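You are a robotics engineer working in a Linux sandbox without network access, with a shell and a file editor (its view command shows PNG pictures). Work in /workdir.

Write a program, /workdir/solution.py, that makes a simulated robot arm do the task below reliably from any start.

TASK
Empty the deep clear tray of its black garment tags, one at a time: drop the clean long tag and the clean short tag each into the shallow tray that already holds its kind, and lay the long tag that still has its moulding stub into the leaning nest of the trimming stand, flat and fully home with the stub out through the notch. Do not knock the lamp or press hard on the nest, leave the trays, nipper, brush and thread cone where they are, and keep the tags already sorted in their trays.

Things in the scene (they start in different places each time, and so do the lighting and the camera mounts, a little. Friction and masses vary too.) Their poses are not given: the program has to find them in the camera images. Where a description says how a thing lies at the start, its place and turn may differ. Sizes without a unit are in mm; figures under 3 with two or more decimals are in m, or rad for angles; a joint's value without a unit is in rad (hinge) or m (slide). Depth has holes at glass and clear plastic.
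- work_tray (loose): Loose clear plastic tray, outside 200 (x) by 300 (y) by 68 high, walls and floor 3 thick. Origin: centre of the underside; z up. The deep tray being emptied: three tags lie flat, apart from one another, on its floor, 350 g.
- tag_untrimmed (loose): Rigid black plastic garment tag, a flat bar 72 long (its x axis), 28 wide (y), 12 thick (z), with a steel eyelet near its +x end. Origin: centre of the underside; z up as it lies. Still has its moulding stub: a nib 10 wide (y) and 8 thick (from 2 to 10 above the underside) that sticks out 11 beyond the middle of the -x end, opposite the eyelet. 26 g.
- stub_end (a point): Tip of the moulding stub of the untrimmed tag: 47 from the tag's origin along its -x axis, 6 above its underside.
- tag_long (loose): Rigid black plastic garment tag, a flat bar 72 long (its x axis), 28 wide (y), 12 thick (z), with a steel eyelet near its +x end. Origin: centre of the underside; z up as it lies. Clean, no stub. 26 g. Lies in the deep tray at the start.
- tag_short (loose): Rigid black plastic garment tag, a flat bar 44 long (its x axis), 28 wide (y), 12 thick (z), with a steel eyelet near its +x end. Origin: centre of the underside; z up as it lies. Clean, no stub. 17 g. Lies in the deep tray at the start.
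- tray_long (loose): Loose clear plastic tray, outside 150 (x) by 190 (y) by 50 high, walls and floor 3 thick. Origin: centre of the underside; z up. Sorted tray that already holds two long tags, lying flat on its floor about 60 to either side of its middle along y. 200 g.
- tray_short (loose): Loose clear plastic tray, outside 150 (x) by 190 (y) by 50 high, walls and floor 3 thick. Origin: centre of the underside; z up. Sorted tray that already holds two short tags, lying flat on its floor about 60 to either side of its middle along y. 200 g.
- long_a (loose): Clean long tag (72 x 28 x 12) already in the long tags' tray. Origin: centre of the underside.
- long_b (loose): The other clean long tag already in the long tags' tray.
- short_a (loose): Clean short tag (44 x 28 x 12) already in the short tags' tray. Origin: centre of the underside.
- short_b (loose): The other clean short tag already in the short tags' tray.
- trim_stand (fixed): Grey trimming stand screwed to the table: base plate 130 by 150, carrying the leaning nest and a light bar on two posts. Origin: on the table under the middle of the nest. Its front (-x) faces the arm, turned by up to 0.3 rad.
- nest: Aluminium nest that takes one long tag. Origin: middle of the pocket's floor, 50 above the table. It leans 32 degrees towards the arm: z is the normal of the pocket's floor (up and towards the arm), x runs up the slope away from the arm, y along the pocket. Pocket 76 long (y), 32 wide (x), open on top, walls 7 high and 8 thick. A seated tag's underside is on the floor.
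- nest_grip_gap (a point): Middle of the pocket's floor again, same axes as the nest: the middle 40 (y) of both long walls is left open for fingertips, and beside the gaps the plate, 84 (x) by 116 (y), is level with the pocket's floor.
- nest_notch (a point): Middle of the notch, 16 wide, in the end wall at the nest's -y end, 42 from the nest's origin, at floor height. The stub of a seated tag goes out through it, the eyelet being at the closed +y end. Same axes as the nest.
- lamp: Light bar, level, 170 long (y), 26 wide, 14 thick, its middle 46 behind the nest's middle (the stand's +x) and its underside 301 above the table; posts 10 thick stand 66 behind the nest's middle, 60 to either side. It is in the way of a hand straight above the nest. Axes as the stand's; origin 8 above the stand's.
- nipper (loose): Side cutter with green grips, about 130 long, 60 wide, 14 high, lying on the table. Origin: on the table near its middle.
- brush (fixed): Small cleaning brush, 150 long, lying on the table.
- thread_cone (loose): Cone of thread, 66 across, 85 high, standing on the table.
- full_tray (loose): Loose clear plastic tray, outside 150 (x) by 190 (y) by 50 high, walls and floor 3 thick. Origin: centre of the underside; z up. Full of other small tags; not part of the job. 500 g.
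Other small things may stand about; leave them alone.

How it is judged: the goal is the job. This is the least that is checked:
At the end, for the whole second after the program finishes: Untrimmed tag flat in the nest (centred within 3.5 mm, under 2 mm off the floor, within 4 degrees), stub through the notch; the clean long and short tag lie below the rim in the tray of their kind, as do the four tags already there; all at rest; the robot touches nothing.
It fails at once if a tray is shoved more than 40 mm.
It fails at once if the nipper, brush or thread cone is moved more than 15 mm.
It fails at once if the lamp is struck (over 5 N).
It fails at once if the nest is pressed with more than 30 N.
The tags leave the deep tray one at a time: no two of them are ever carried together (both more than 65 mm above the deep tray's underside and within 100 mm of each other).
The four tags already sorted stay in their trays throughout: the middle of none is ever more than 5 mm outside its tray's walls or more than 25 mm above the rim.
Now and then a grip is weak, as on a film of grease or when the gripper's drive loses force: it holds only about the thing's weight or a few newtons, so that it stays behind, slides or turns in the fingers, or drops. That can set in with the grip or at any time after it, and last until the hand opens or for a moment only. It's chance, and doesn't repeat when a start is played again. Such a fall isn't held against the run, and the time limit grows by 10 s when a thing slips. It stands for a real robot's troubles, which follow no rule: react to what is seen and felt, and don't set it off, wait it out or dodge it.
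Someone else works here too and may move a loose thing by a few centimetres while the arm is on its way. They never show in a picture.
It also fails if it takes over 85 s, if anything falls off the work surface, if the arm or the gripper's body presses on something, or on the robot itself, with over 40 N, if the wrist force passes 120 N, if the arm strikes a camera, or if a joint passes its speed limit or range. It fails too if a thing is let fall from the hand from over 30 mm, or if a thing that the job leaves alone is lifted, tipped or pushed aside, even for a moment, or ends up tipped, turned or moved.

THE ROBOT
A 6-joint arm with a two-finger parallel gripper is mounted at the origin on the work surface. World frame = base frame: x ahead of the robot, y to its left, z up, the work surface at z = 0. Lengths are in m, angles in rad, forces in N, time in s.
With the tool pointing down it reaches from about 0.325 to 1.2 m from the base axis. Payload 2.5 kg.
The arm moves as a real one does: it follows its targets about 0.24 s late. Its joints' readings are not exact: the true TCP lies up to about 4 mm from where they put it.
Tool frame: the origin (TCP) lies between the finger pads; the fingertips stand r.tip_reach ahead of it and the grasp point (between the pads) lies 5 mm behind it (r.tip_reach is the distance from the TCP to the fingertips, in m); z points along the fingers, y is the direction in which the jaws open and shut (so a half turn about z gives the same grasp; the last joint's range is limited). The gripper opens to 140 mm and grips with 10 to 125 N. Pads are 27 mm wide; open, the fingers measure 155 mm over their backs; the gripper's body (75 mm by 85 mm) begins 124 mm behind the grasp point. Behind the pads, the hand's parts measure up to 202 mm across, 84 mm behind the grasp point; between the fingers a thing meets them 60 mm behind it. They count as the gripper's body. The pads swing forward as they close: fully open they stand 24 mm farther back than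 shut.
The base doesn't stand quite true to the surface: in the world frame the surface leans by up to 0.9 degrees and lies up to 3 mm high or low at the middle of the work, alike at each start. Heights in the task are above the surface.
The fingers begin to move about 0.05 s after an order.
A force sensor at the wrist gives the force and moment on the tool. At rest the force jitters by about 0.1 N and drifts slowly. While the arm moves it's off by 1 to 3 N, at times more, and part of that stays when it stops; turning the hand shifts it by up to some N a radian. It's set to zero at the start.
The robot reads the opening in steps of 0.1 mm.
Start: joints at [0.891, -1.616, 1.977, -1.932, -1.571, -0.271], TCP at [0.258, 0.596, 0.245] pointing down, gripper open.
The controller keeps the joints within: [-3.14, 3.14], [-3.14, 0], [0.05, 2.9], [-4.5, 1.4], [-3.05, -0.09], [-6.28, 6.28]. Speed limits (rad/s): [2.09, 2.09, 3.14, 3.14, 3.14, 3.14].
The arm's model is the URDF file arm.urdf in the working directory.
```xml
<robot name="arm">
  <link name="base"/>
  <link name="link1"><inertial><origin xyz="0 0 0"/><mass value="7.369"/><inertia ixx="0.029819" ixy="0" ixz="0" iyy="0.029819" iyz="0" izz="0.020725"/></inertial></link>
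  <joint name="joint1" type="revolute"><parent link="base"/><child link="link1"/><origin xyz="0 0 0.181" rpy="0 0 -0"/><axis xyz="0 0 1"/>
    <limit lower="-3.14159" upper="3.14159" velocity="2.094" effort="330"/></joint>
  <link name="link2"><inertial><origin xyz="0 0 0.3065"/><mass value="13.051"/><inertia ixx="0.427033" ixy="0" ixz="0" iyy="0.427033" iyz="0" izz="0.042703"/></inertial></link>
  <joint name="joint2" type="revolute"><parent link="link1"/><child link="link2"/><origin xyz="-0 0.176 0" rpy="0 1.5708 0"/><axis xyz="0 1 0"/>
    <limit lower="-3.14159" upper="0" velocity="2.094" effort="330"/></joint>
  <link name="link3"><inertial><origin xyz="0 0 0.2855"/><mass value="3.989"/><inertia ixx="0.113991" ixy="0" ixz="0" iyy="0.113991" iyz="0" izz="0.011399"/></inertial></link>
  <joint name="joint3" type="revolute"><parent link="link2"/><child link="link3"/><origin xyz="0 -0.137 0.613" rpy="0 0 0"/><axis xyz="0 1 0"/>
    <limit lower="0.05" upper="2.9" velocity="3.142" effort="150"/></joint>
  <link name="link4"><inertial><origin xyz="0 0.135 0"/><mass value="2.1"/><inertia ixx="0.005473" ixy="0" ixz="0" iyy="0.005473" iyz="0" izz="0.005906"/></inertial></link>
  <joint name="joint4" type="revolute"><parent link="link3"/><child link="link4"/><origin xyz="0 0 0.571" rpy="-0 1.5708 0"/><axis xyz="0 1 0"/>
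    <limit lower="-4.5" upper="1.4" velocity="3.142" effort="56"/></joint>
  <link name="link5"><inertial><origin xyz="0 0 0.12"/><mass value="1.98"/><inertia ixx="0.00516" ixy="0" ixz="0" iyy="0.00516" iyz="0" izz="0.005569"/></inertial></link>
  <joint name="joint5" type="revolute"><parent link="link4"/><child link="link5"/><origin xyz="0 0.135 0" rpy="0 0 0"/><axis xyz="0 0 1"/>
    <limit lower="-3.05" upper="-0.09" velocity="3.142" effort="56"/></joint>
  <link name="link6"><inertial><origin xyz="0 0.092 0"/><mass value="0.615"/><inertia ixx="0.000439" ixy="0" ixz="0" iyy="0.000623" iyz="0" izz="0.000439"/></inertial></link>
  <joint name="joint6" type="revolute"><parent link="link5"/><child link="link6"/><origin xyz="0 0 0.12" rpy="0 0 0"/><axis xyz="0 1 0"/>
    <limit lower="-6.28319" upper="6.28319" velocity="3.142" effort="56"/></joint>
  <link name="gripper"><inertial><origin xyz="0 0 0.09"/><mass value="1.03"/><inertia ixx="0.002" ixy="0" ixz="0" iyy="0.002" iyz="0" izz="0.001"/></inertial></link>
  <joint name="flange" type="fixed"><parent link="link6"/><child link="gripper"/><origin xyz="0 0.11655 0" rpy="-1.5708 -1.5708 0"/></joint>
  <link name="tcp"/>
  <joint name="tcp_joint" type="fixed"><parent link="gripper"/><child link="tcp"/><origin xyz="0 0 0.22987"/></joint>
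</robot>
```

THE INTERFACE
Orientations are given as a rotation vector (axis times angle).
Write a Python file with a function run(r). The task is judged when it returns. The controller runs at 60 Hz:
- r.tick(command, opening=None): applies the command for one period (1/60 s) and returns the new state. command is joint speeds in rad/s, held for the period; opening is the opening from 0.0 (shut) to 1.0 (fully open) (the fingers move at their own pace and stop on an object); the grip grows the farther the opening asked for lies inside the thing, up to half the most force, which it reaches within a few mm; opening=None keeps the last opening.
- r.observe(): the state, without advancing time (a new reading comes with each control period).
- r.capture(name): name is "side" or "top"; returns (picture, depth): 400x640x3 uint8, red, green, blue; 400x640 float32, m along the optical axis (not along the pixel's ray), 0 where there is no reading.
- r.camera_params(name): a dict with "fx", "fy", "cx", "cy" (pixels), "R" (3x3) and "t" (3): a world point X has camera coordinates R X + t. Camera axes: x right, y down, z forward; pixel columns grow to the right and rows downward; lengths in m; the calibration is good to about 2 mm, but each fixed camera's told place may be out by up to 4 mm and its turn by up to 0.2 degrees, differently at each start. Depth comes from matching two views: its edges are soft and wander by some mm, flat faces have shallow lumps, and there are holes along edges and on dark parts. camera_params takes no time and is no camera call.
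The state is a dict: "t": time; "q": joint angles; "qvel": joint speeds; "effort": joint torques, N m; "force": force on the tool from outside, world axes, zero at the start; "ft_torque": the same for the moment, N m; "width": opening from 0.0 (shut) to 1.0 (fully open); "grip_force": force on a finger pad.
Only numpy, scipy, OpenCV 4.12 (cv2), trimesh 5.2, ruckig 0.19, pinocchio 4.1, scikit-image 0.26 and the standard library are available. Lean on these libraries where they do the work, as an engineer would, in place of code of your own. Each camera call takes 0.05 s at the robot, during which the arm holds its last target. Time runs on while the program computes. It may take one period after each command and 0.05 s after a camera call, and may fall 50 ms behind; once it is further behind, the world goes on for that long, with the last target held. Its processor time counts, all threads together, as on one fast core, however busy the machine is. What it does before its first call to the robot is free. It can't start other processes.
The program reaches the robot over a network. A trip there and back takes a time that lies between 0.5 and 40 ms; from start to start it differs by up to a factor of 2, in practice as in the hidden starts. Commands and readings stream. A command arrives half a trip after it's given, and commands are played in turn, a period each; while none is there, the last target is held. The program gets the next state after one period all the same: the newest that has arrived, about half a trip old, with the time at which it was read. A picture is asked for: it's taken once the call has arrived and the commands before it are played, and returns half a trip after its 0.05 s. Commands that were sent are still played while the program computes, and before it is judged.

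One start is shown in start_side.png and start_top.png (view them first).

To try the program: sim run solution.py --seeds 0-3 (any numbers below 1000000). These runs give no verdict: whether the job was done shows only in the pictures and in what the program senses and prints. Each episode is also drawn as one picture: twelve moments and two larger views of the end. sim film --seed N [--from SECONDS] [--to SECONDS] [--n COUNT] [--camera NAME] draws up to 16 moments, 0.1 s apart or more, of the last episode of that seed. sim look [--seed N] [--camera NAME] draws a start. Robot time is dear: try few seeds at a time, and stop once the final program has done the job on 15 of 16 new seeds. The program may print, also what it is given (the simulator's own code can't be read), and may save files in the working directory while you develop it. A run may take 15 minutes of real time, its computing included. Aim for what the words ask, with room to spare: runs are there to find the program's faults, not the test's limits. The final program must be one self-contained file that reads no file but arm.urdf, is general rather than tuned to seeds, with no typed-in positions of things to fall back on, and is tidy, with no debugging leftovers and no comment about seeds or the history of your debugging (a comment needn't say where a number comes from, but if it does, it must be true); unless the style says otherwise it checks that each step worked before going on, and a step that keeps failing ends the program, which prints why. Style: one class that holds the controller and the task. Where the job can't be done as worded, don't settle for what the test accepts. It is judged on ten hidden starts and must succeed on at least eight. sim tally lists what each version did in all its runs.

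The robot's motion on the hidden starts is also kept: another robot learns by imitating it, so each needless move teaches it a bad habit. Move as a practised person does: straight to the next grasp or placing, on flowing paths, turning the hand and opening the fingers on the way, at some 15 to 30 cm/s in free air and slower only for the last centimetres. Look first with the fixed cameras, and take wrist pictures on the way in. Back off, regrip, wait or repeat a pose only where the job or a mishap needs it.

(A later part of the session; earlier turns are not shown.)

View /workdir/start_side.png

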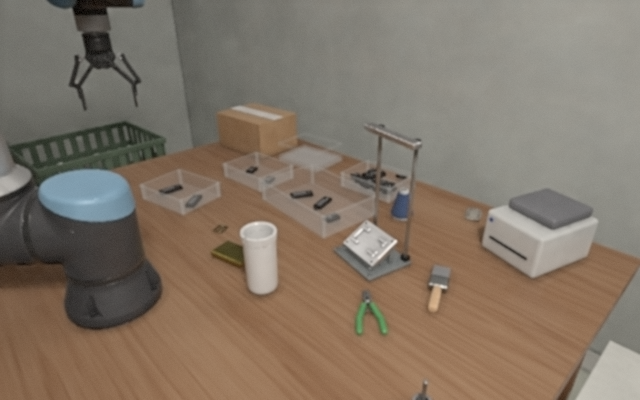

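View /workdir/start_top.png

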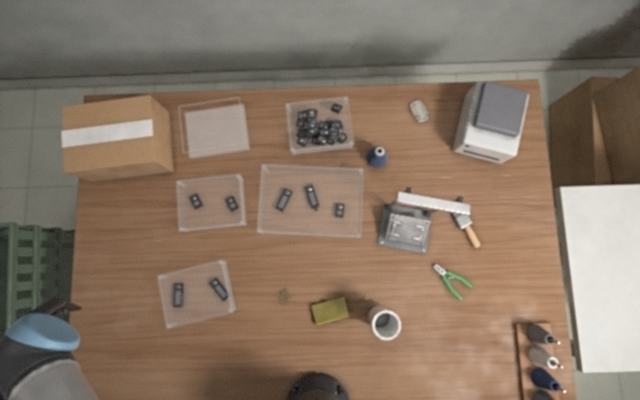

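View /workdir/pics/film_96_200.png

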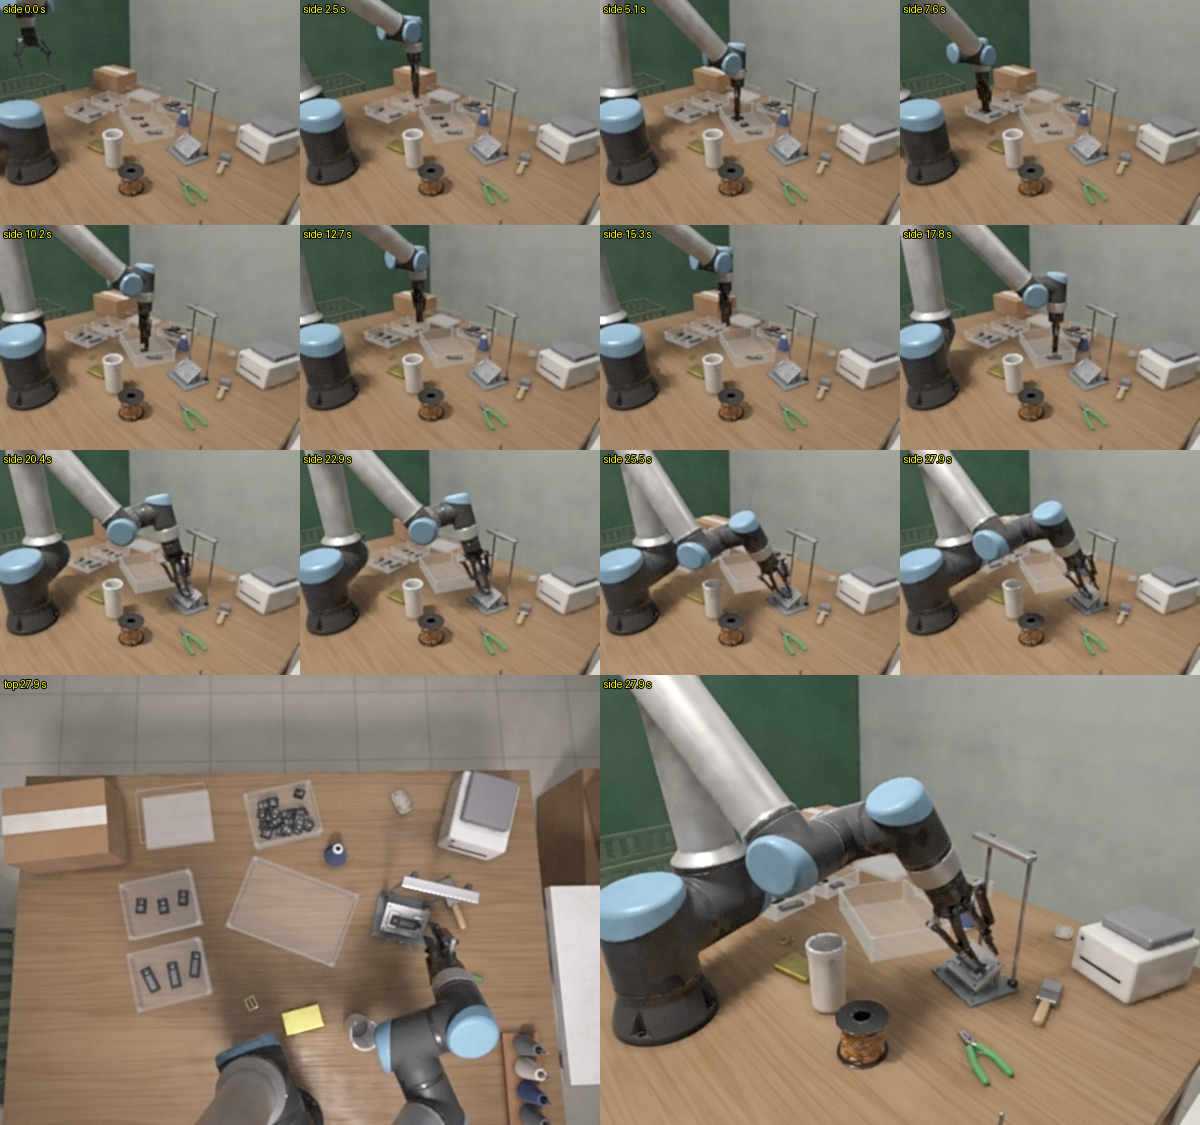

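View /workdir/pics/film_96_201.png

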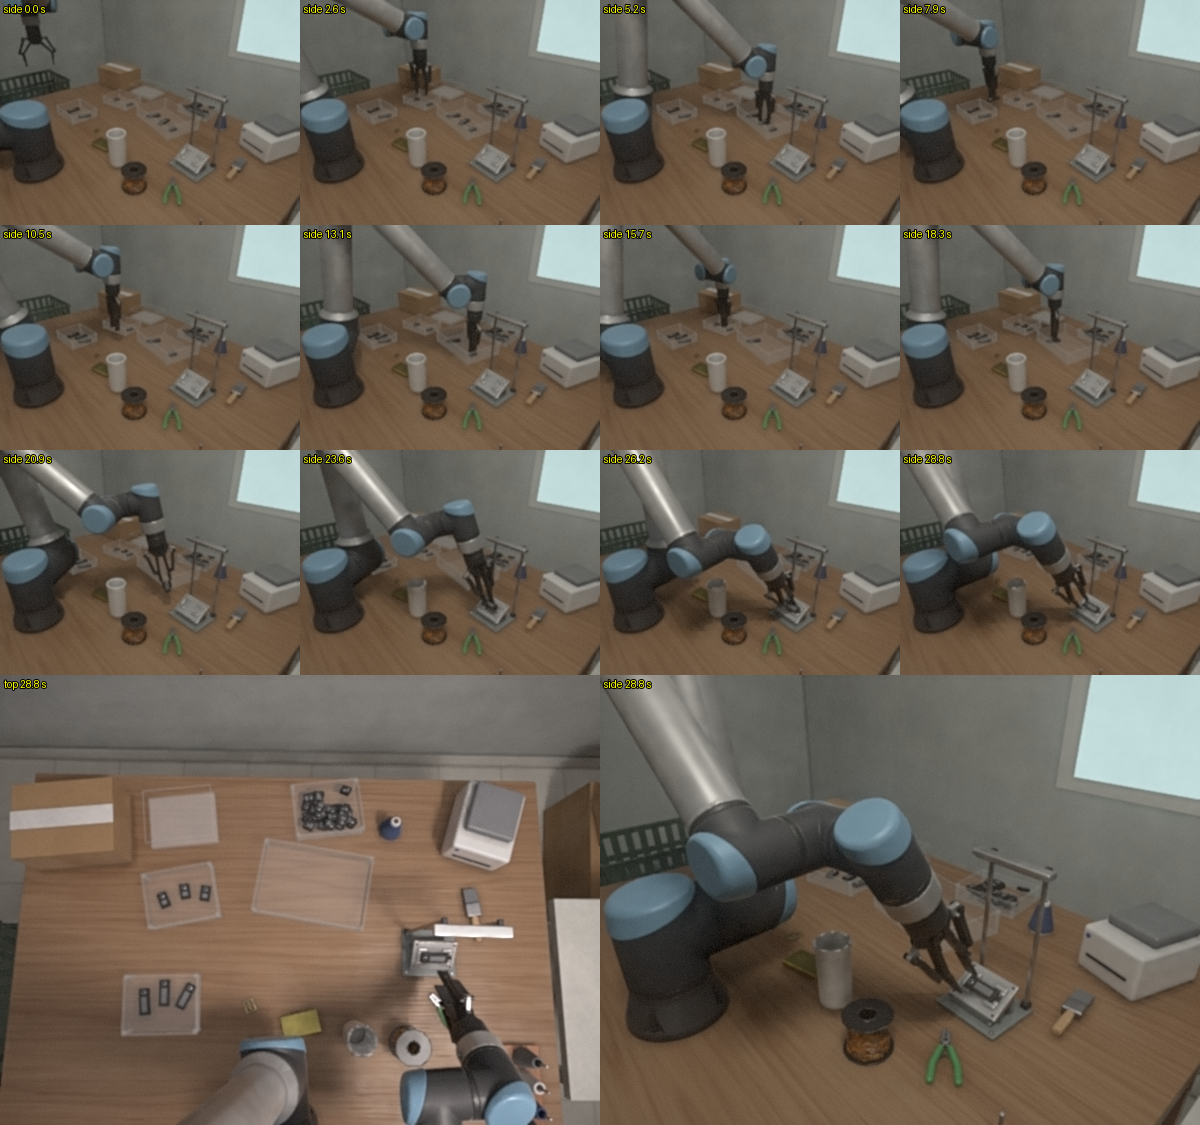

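```bash
cd /workdir && sim run solution.py --seeds 204-209
```

```text
seed 204: ran (28.42 s, 0.08 s of it while the program computed)
  peaks (forces smoothed over 0.04 s; joint_speed as a share of its limit): {'wrist_N': 11.98, 'joint_speed': 0.54}
  printed:
    Done after 26.6 s: both clean tags are seen in their trays, the third in the nest.
seed 205: ran (25.74 s, 0.09 s of it while the program computed)
  peaks (forces smoothed over 0.04 s; joint_speed as a share of its limit): {'wrist_N': 18.11, 'joint_speed': 0.35}
  printed:
    Done after 23.9 s: both clean tags are seen in their trays, the third in the nest.
seed 206: ran (28.36 s, 0.08 s of it while the program computed)
  peaks (forces smoothed over 0.04 s; joint_speed as a share of its limit): {'wrist_N': 13.09, 'joint_speed': 0.43}
  printed:
    Done after 26.6 s: both clean tags are seen in their trays, the third in the nest.
seed 207: ran (27.81 s, 0.08 s of it while the program computed)
  peaks (forces smoothed over 0.04 s; joint_speed as a share of its limit): {'wrist_N': 12.85, 'joint_speed': 0.54}
  printed:
    Done after 26.0 s: both clean tags are seen in their trays, the third in the nest.
seed 208: ran (26.22 s, 0.07 s of it while the program computed)
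  peaks (forces smoothed over 0.04 s; joint_speed as a share of its limit): {'wrist_N': 14.84, 'joint_speed': 0.42}
  printed:
    Done after 24.4 s: both clean tags are seen in their trays, the third in the nest.
seed 209: ran (27.5 s, 0.07 s of it while the program computed)
  peaks (forces smoothed over 0.04 s; joint_speed as a share of its limit): {'wrist_N': 15.13, 'joint_speed': 0.48}
  printed:
    Done after 25.7 s: both clean tags are seen in their trays, the third in the nest.
seed 204 drawn, picture: /workdir/pics/film_102_204.png
seed 205 drawn, picture: /workdir/pics/film_102_205.png
seed 206 drawn, picture: /workdir/pics/film_102_206.png
seed 207 drawn, picture: /workdir/pics/film_102_207.png
seed 208 drawn, picture: /workdir/pics/film_102_208.png
seed 209 drawn, picture: /workdir/pics/film_102_209.png
6 run
```

```bash
cd /workdir && sim run solution.py --seeds 210-215
```

```text
seed 210: ran (27.32 s, 0.09 s of it while the program computed)
  peaks (forces smoothed over 0.04 s; joint_speed as a share of its limit): {'wrist_N': 11.56, 'joint_speed': 0.38}
  printed:
    Done after 25.5 s: both clean tags are seen in their trays, the third in the nest.
seed 211: ran (25.98 s, 0.08 s of it while the program computed)
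  peaks (forces smoothed over 0.04 s; joint_speed as a share of its limit): {'wrist_N': 16.98, 'joint_speed': 0.4}
  printed:
    Done after 24.2 s: both clean tags are seen in their trays, the third in the nest.
seed 212: ran (28.23 s, 0.08 s of it while the program computed)
  peaks (forces smoothed over 0.04 s; joint_speed as a share of its limit): {'wrist_N': 20.04, 'joint_speed': 0.48}
  printed:
    Done after 26.4 s: both clean tags are seen in their trays, the third in the nest.
seed 213: ran (27.48 s, 0.08 s of it while the program computed)
  peaks (forces smoothed over 0.04 s; joint_speed as a share of its limit): {'wrist_N': 16.55, 'joint_speed': 0.53}
  printed:
    Done after 25.7 s: both clean tags are seen in their trays, the third in the nest.
seed 214: ran (25.87 s, 0.07 s of it while the program computed)
  peaks (forces smoothed over 0.04 s; joint_speed as a share of its limit): {'wrist_N': 15.75, 'joint_speed': 0.57}
  printed:
    Done after 24.1 s: both clean tags are seen in their trays, the third in the nest.
seed 215: ran (26.89 s, 0.07 s of it while the program computed)
  peaks (forces smoothed over 0.04 s; joint_speed as a share of its limit): {'wrist_N': 14.17, 'joint_speed': 0.38}
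  printed:
    Done after 25.1 s: both clean tags are seen in their trays, the third in the nest.
seed 210 drawn, picture: /workdir/pics/film_108_210.png
seed 211 drawn, picture: /workdir/pics/film_108_211.png
seed 212 drawn, picture: /workdir/pics/film_108_212.png
seed 213 drawn, picture: /workdir/pics/film_108_213.png
seed 214 drawn, picture: /workdir/pics/film_108_214.png
seed 215 drawn, picture: /workdir/pics/film_108_215.png
6 run
```

```bash
cd /workdir && cat > mont.py <<'E'
import cv2,glob,numpy as np
for k,ss in enumerate((range(200,208),range(208,216))):
    T=[]
    for s in ss:
        im=cv2.imread(glob.glob(f'pics/film_*_{s}.png')[0])
        a=cv2.resize(im[770:1070,90:540],None,fx=1.7,fy=1.7,interpolation=cv2.INTER_CUBIC)
        cv2.putText(a,str(s),(5,25),0,.8,(255,255,255),2);T.append(a)
    cv2.imwrite(f'pics/m{k}.png',np.vstack([np.hstack(T[i:i+2]) for i in range(0,8,2)]))
T=[]
for s in range(200,216):
    im=cv2.imread(glob.glob(f'pics/film_*_{s}.png')[0])
    a=cv2.resize(im[860:1010,350:500],None,fx=3,fy=3,interpolation=cv2.INTER_CUBIC)
    cv2.putText(a,str(s),(5,25),0,.8,(255,255,255),2);T.append(a)
cv2.imwrite('pics/m2.png',np.vstack([np.hstack(T[i:i+4]) for i in range(0,16,4)]))
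E
python3 mont.py; sim tally solution.py 2>&1 | tail -15
```

View /workdir/pics/m0.png

View /workdir/pics/m1.png

View /workdir/pics/m2.png

```text
versions 1-10: 40 runs
version 11, devrun.py: 1 runs, on seeds 18; peak wrist force 18 N, highest fall 69 mm, largest shift of a thing to be left alone 0 mm
version 12, devrun.py: 2 runs, on seeds 21-22; peak wrist force 78 N, highest fall 6 mm, largest shift of a thing to be left alone 1 mm
version 13, devrun.py: 1 runs, on seeds 23; peak wrist force 14 N, highest fall 0 mm, largest shift of a thing to be left alone 1 mm
version 14, devrun.py: 1 runs, on seeds 21; peak wrist force 83 N, highest fall 1 mm, largest shift of a thing to be left alone 1 mm
version 15, devrun.py: 1 runs, on seeds 21; peak wrist force 32 N, highest fall 1 mm, largest shift of a thing to be left alone 1 mm
version 16, devrun.py: 1 runs, on seeds 24; peak wrist force 17 N, highest fall 6 mm, largest shift of a thing to be left alone 1 mm
version 17, devrun.py: 1 runs, on seeds 25; peak wrist force 19 N, highest fall 7 mm, largest shift of a thing to be left alone 1 mm
version 18, devrun.py: 1 runs, on seeds 26; peak wrist force 28 N, highest fall 1 mm, largest shift of a thing to be left alone 0 mm
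version 19, devrun.py: 2 runs, on seeds 24,26; peak wrist force 17 N, highest fall 0 mm, largest shift of a thing to be left alone 1 mm
version 20, devrun.py: 1 runs, on seeds 27; peak wrist force 15 N, highest fall 0 mm, largest shift of a thing to be left alone 0 mm
version 21, devrun.py: 40 runs, on seeds 100-139; peak wrist force 0 N, highest fall 0 mm, largest shift of a thing to be left alone 0 mm
version 22, solution.py as it stands: 16 runs, on seeds 200-215; peak wrist force 20 N, highest fall 0 mm, largest shift of a thing to be left alone 1 mm
```

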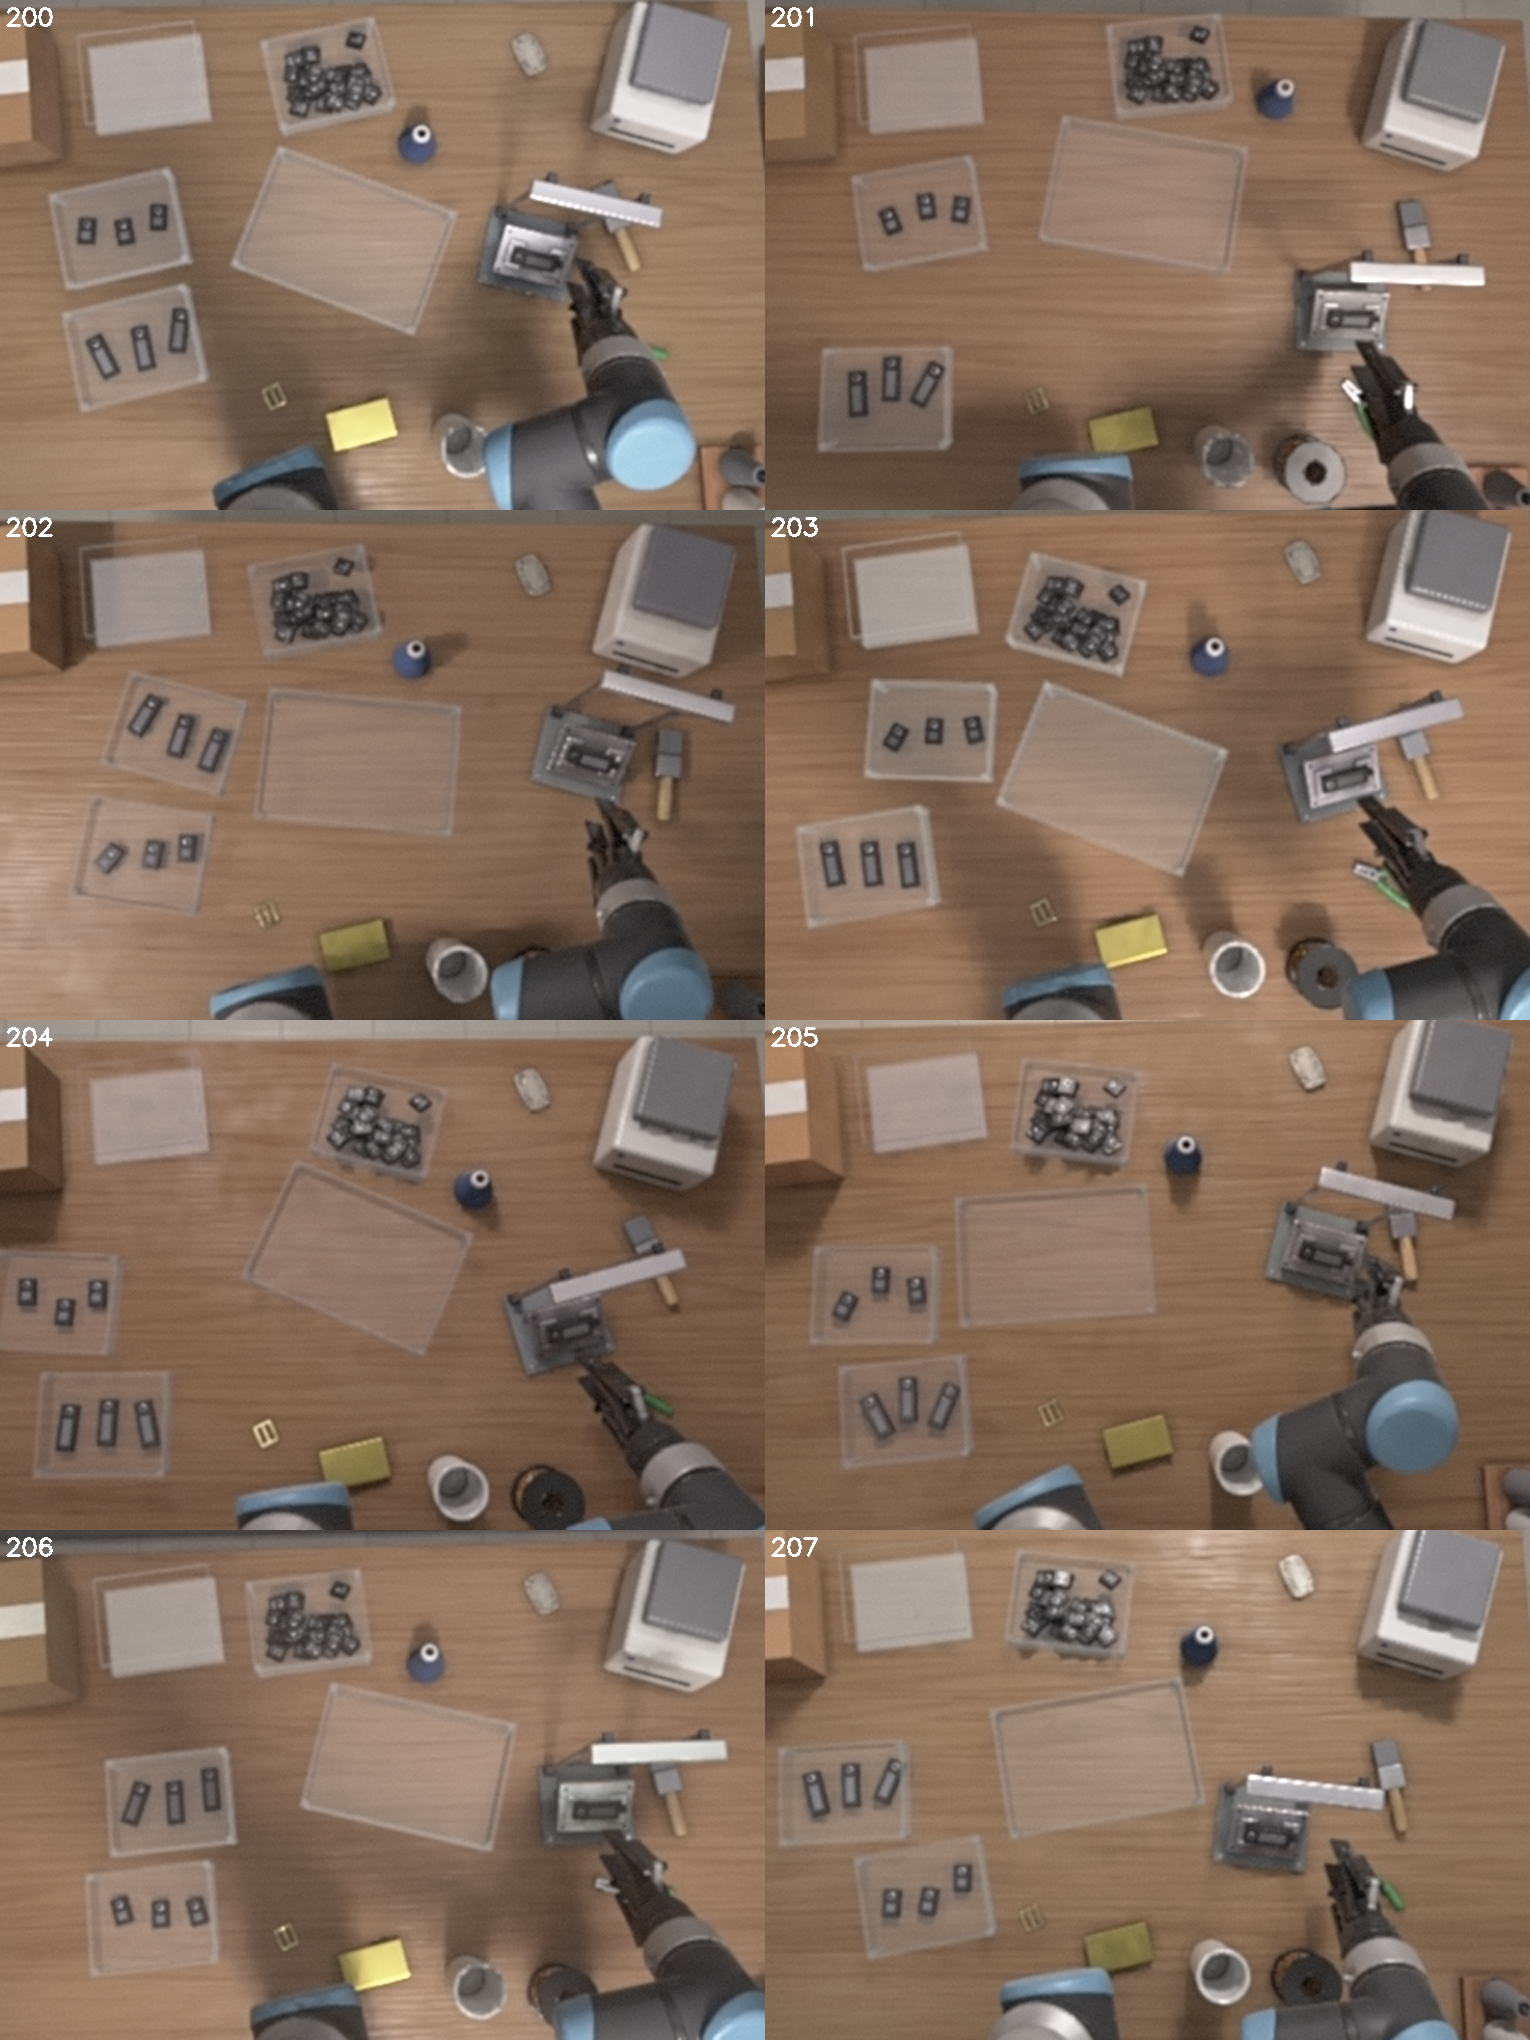

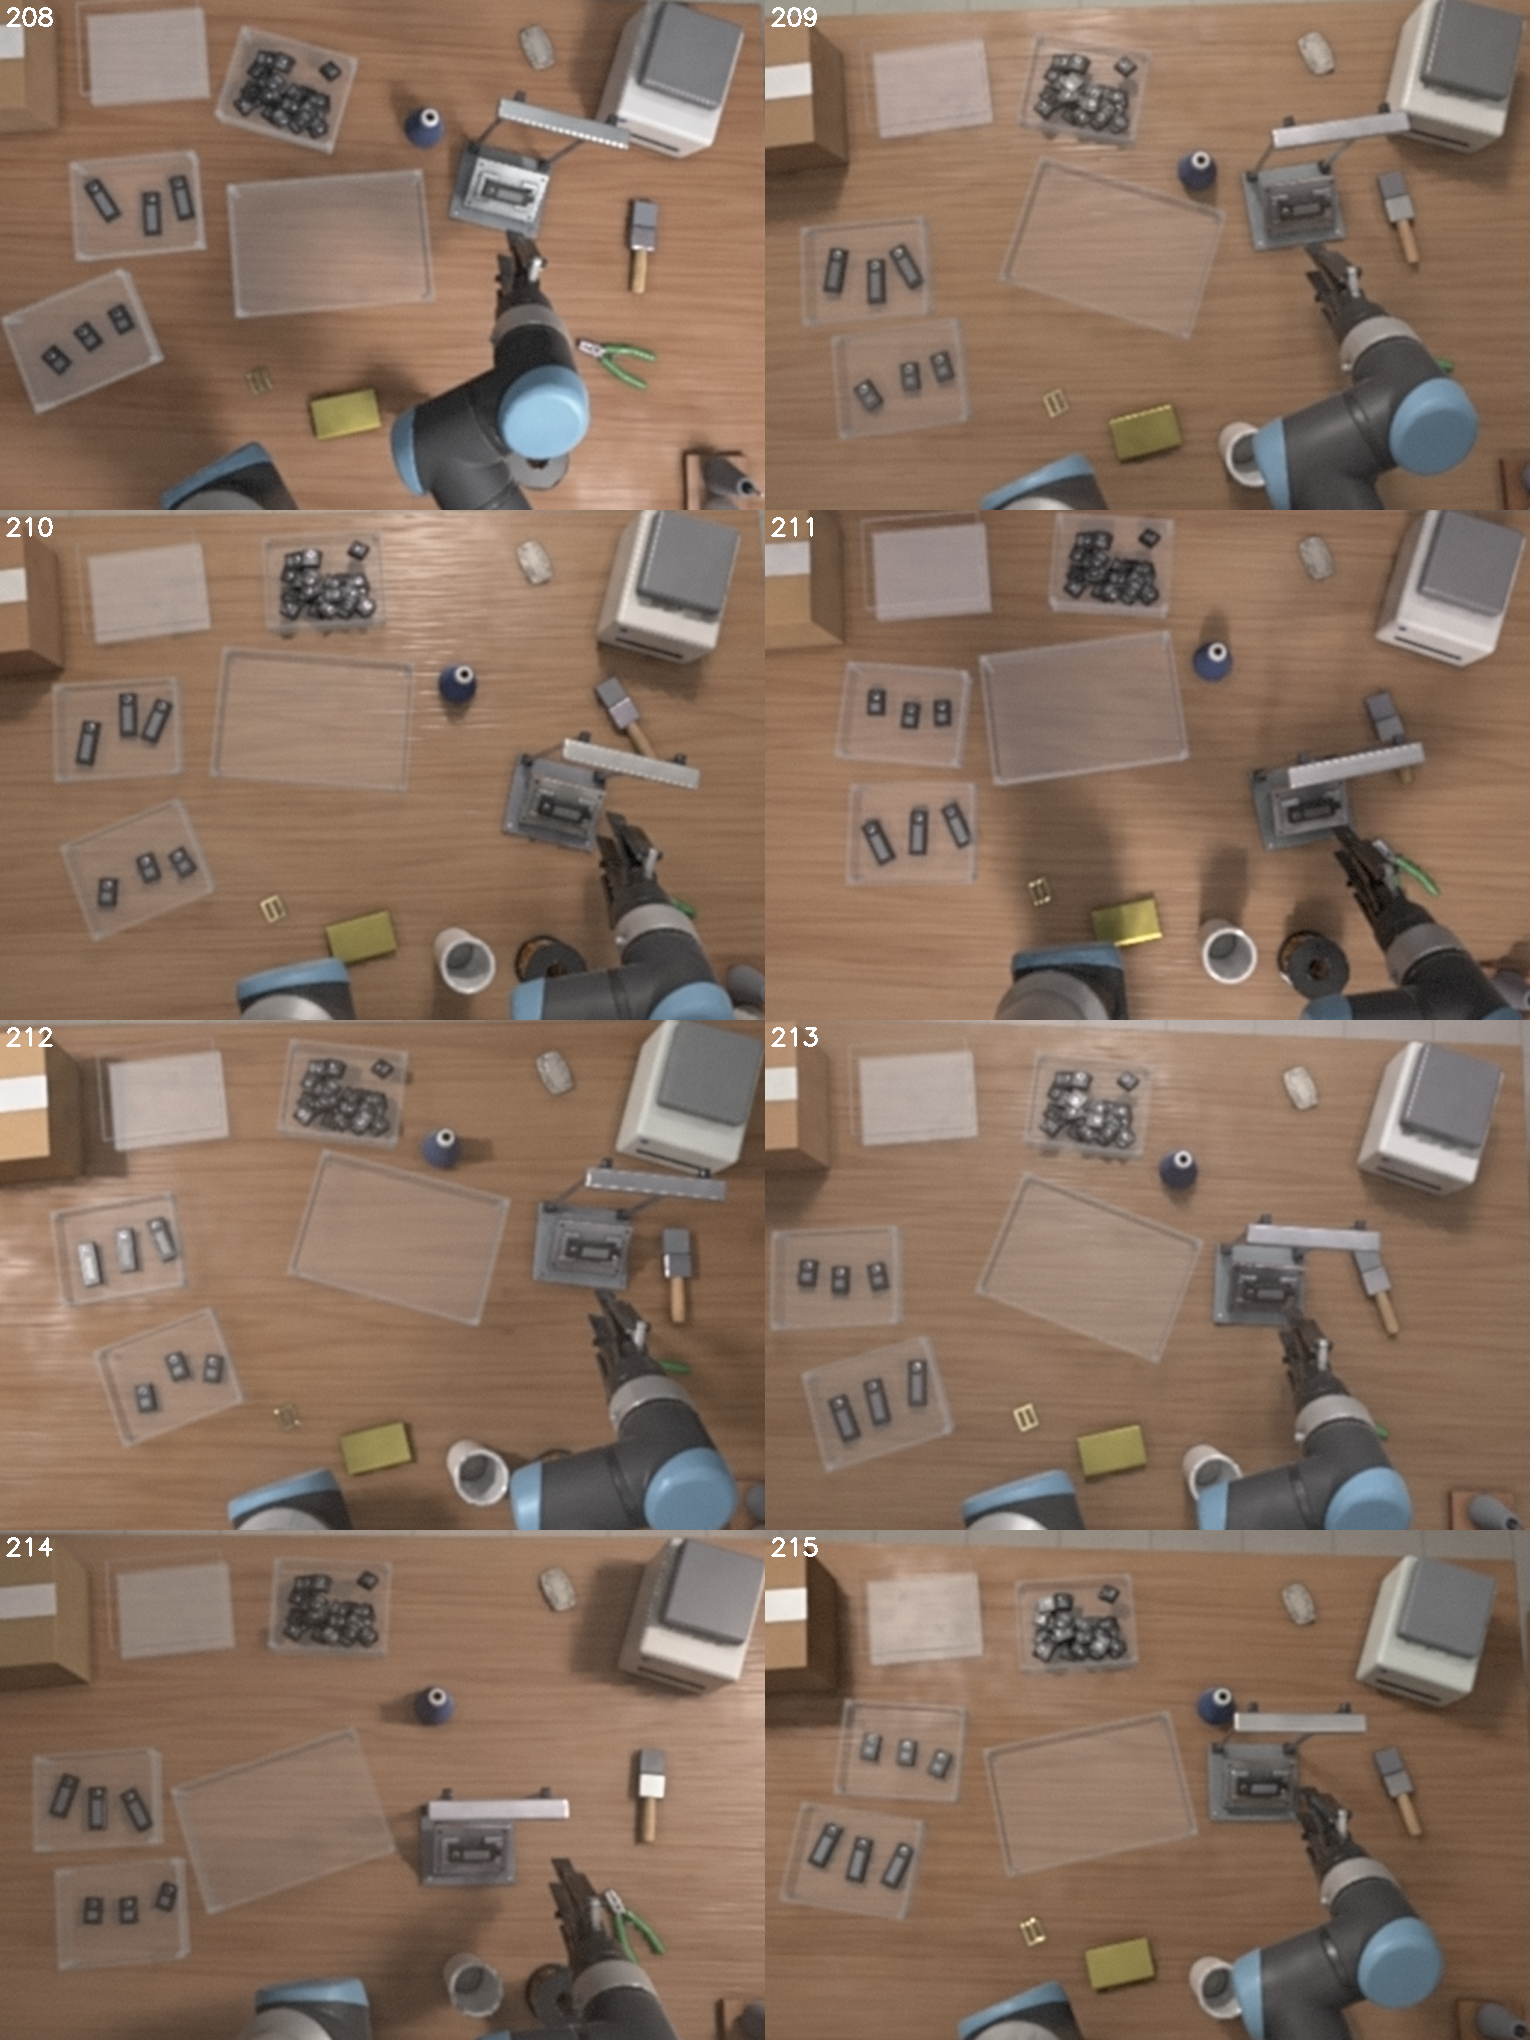

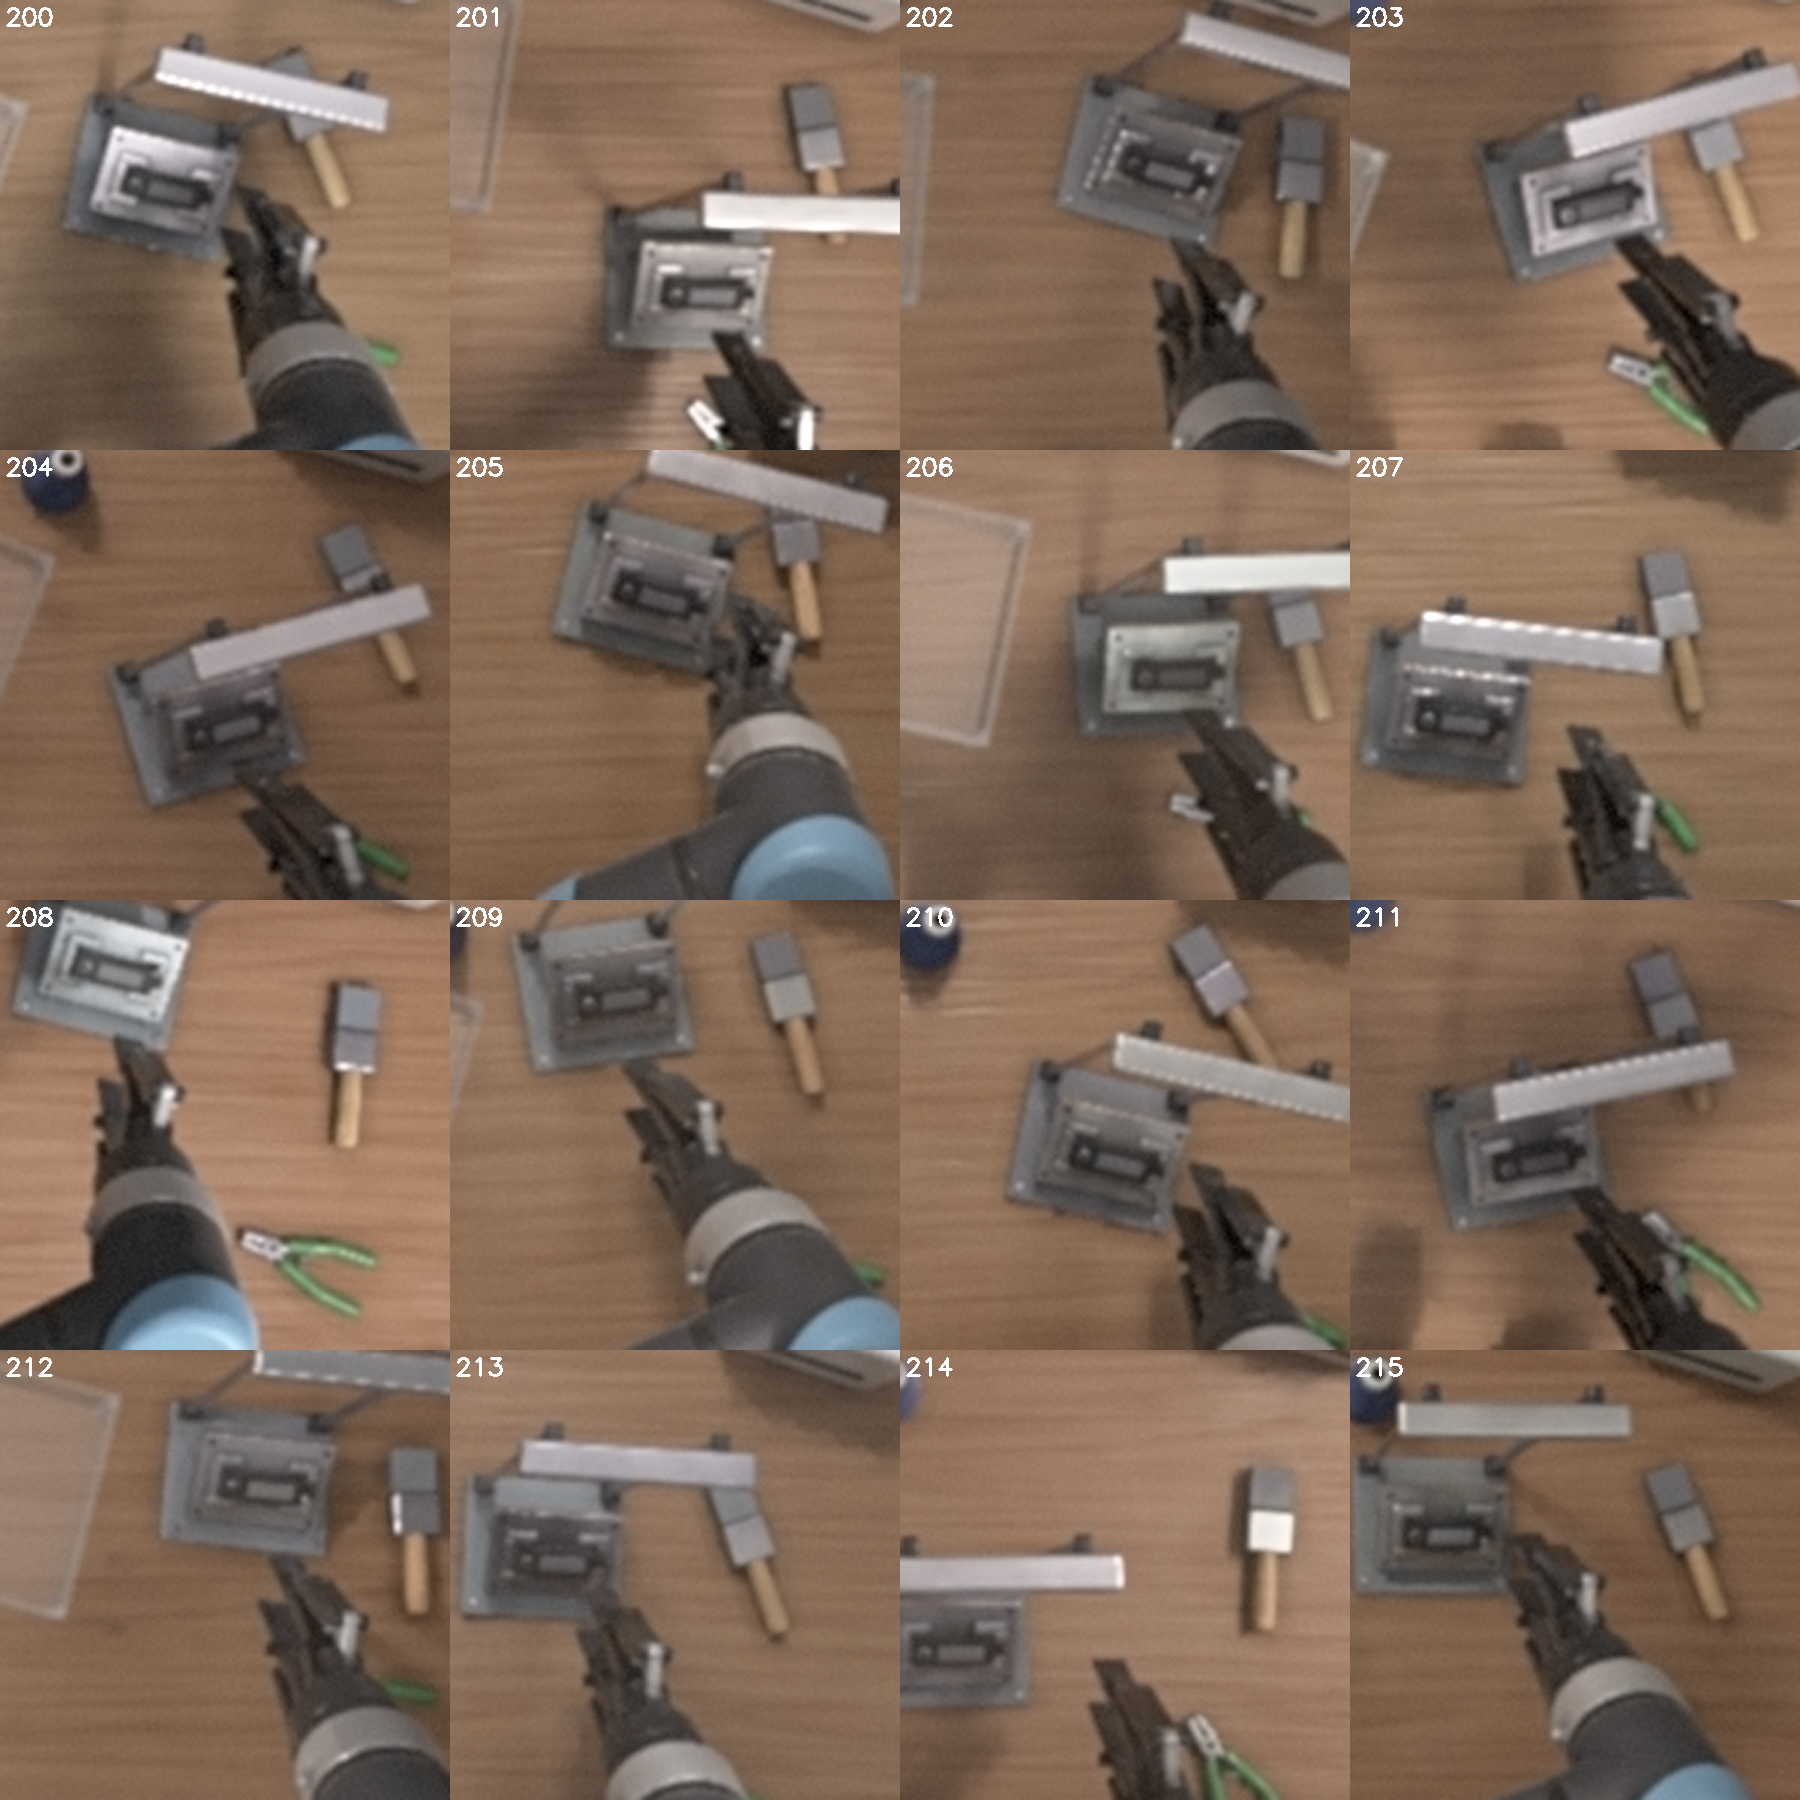

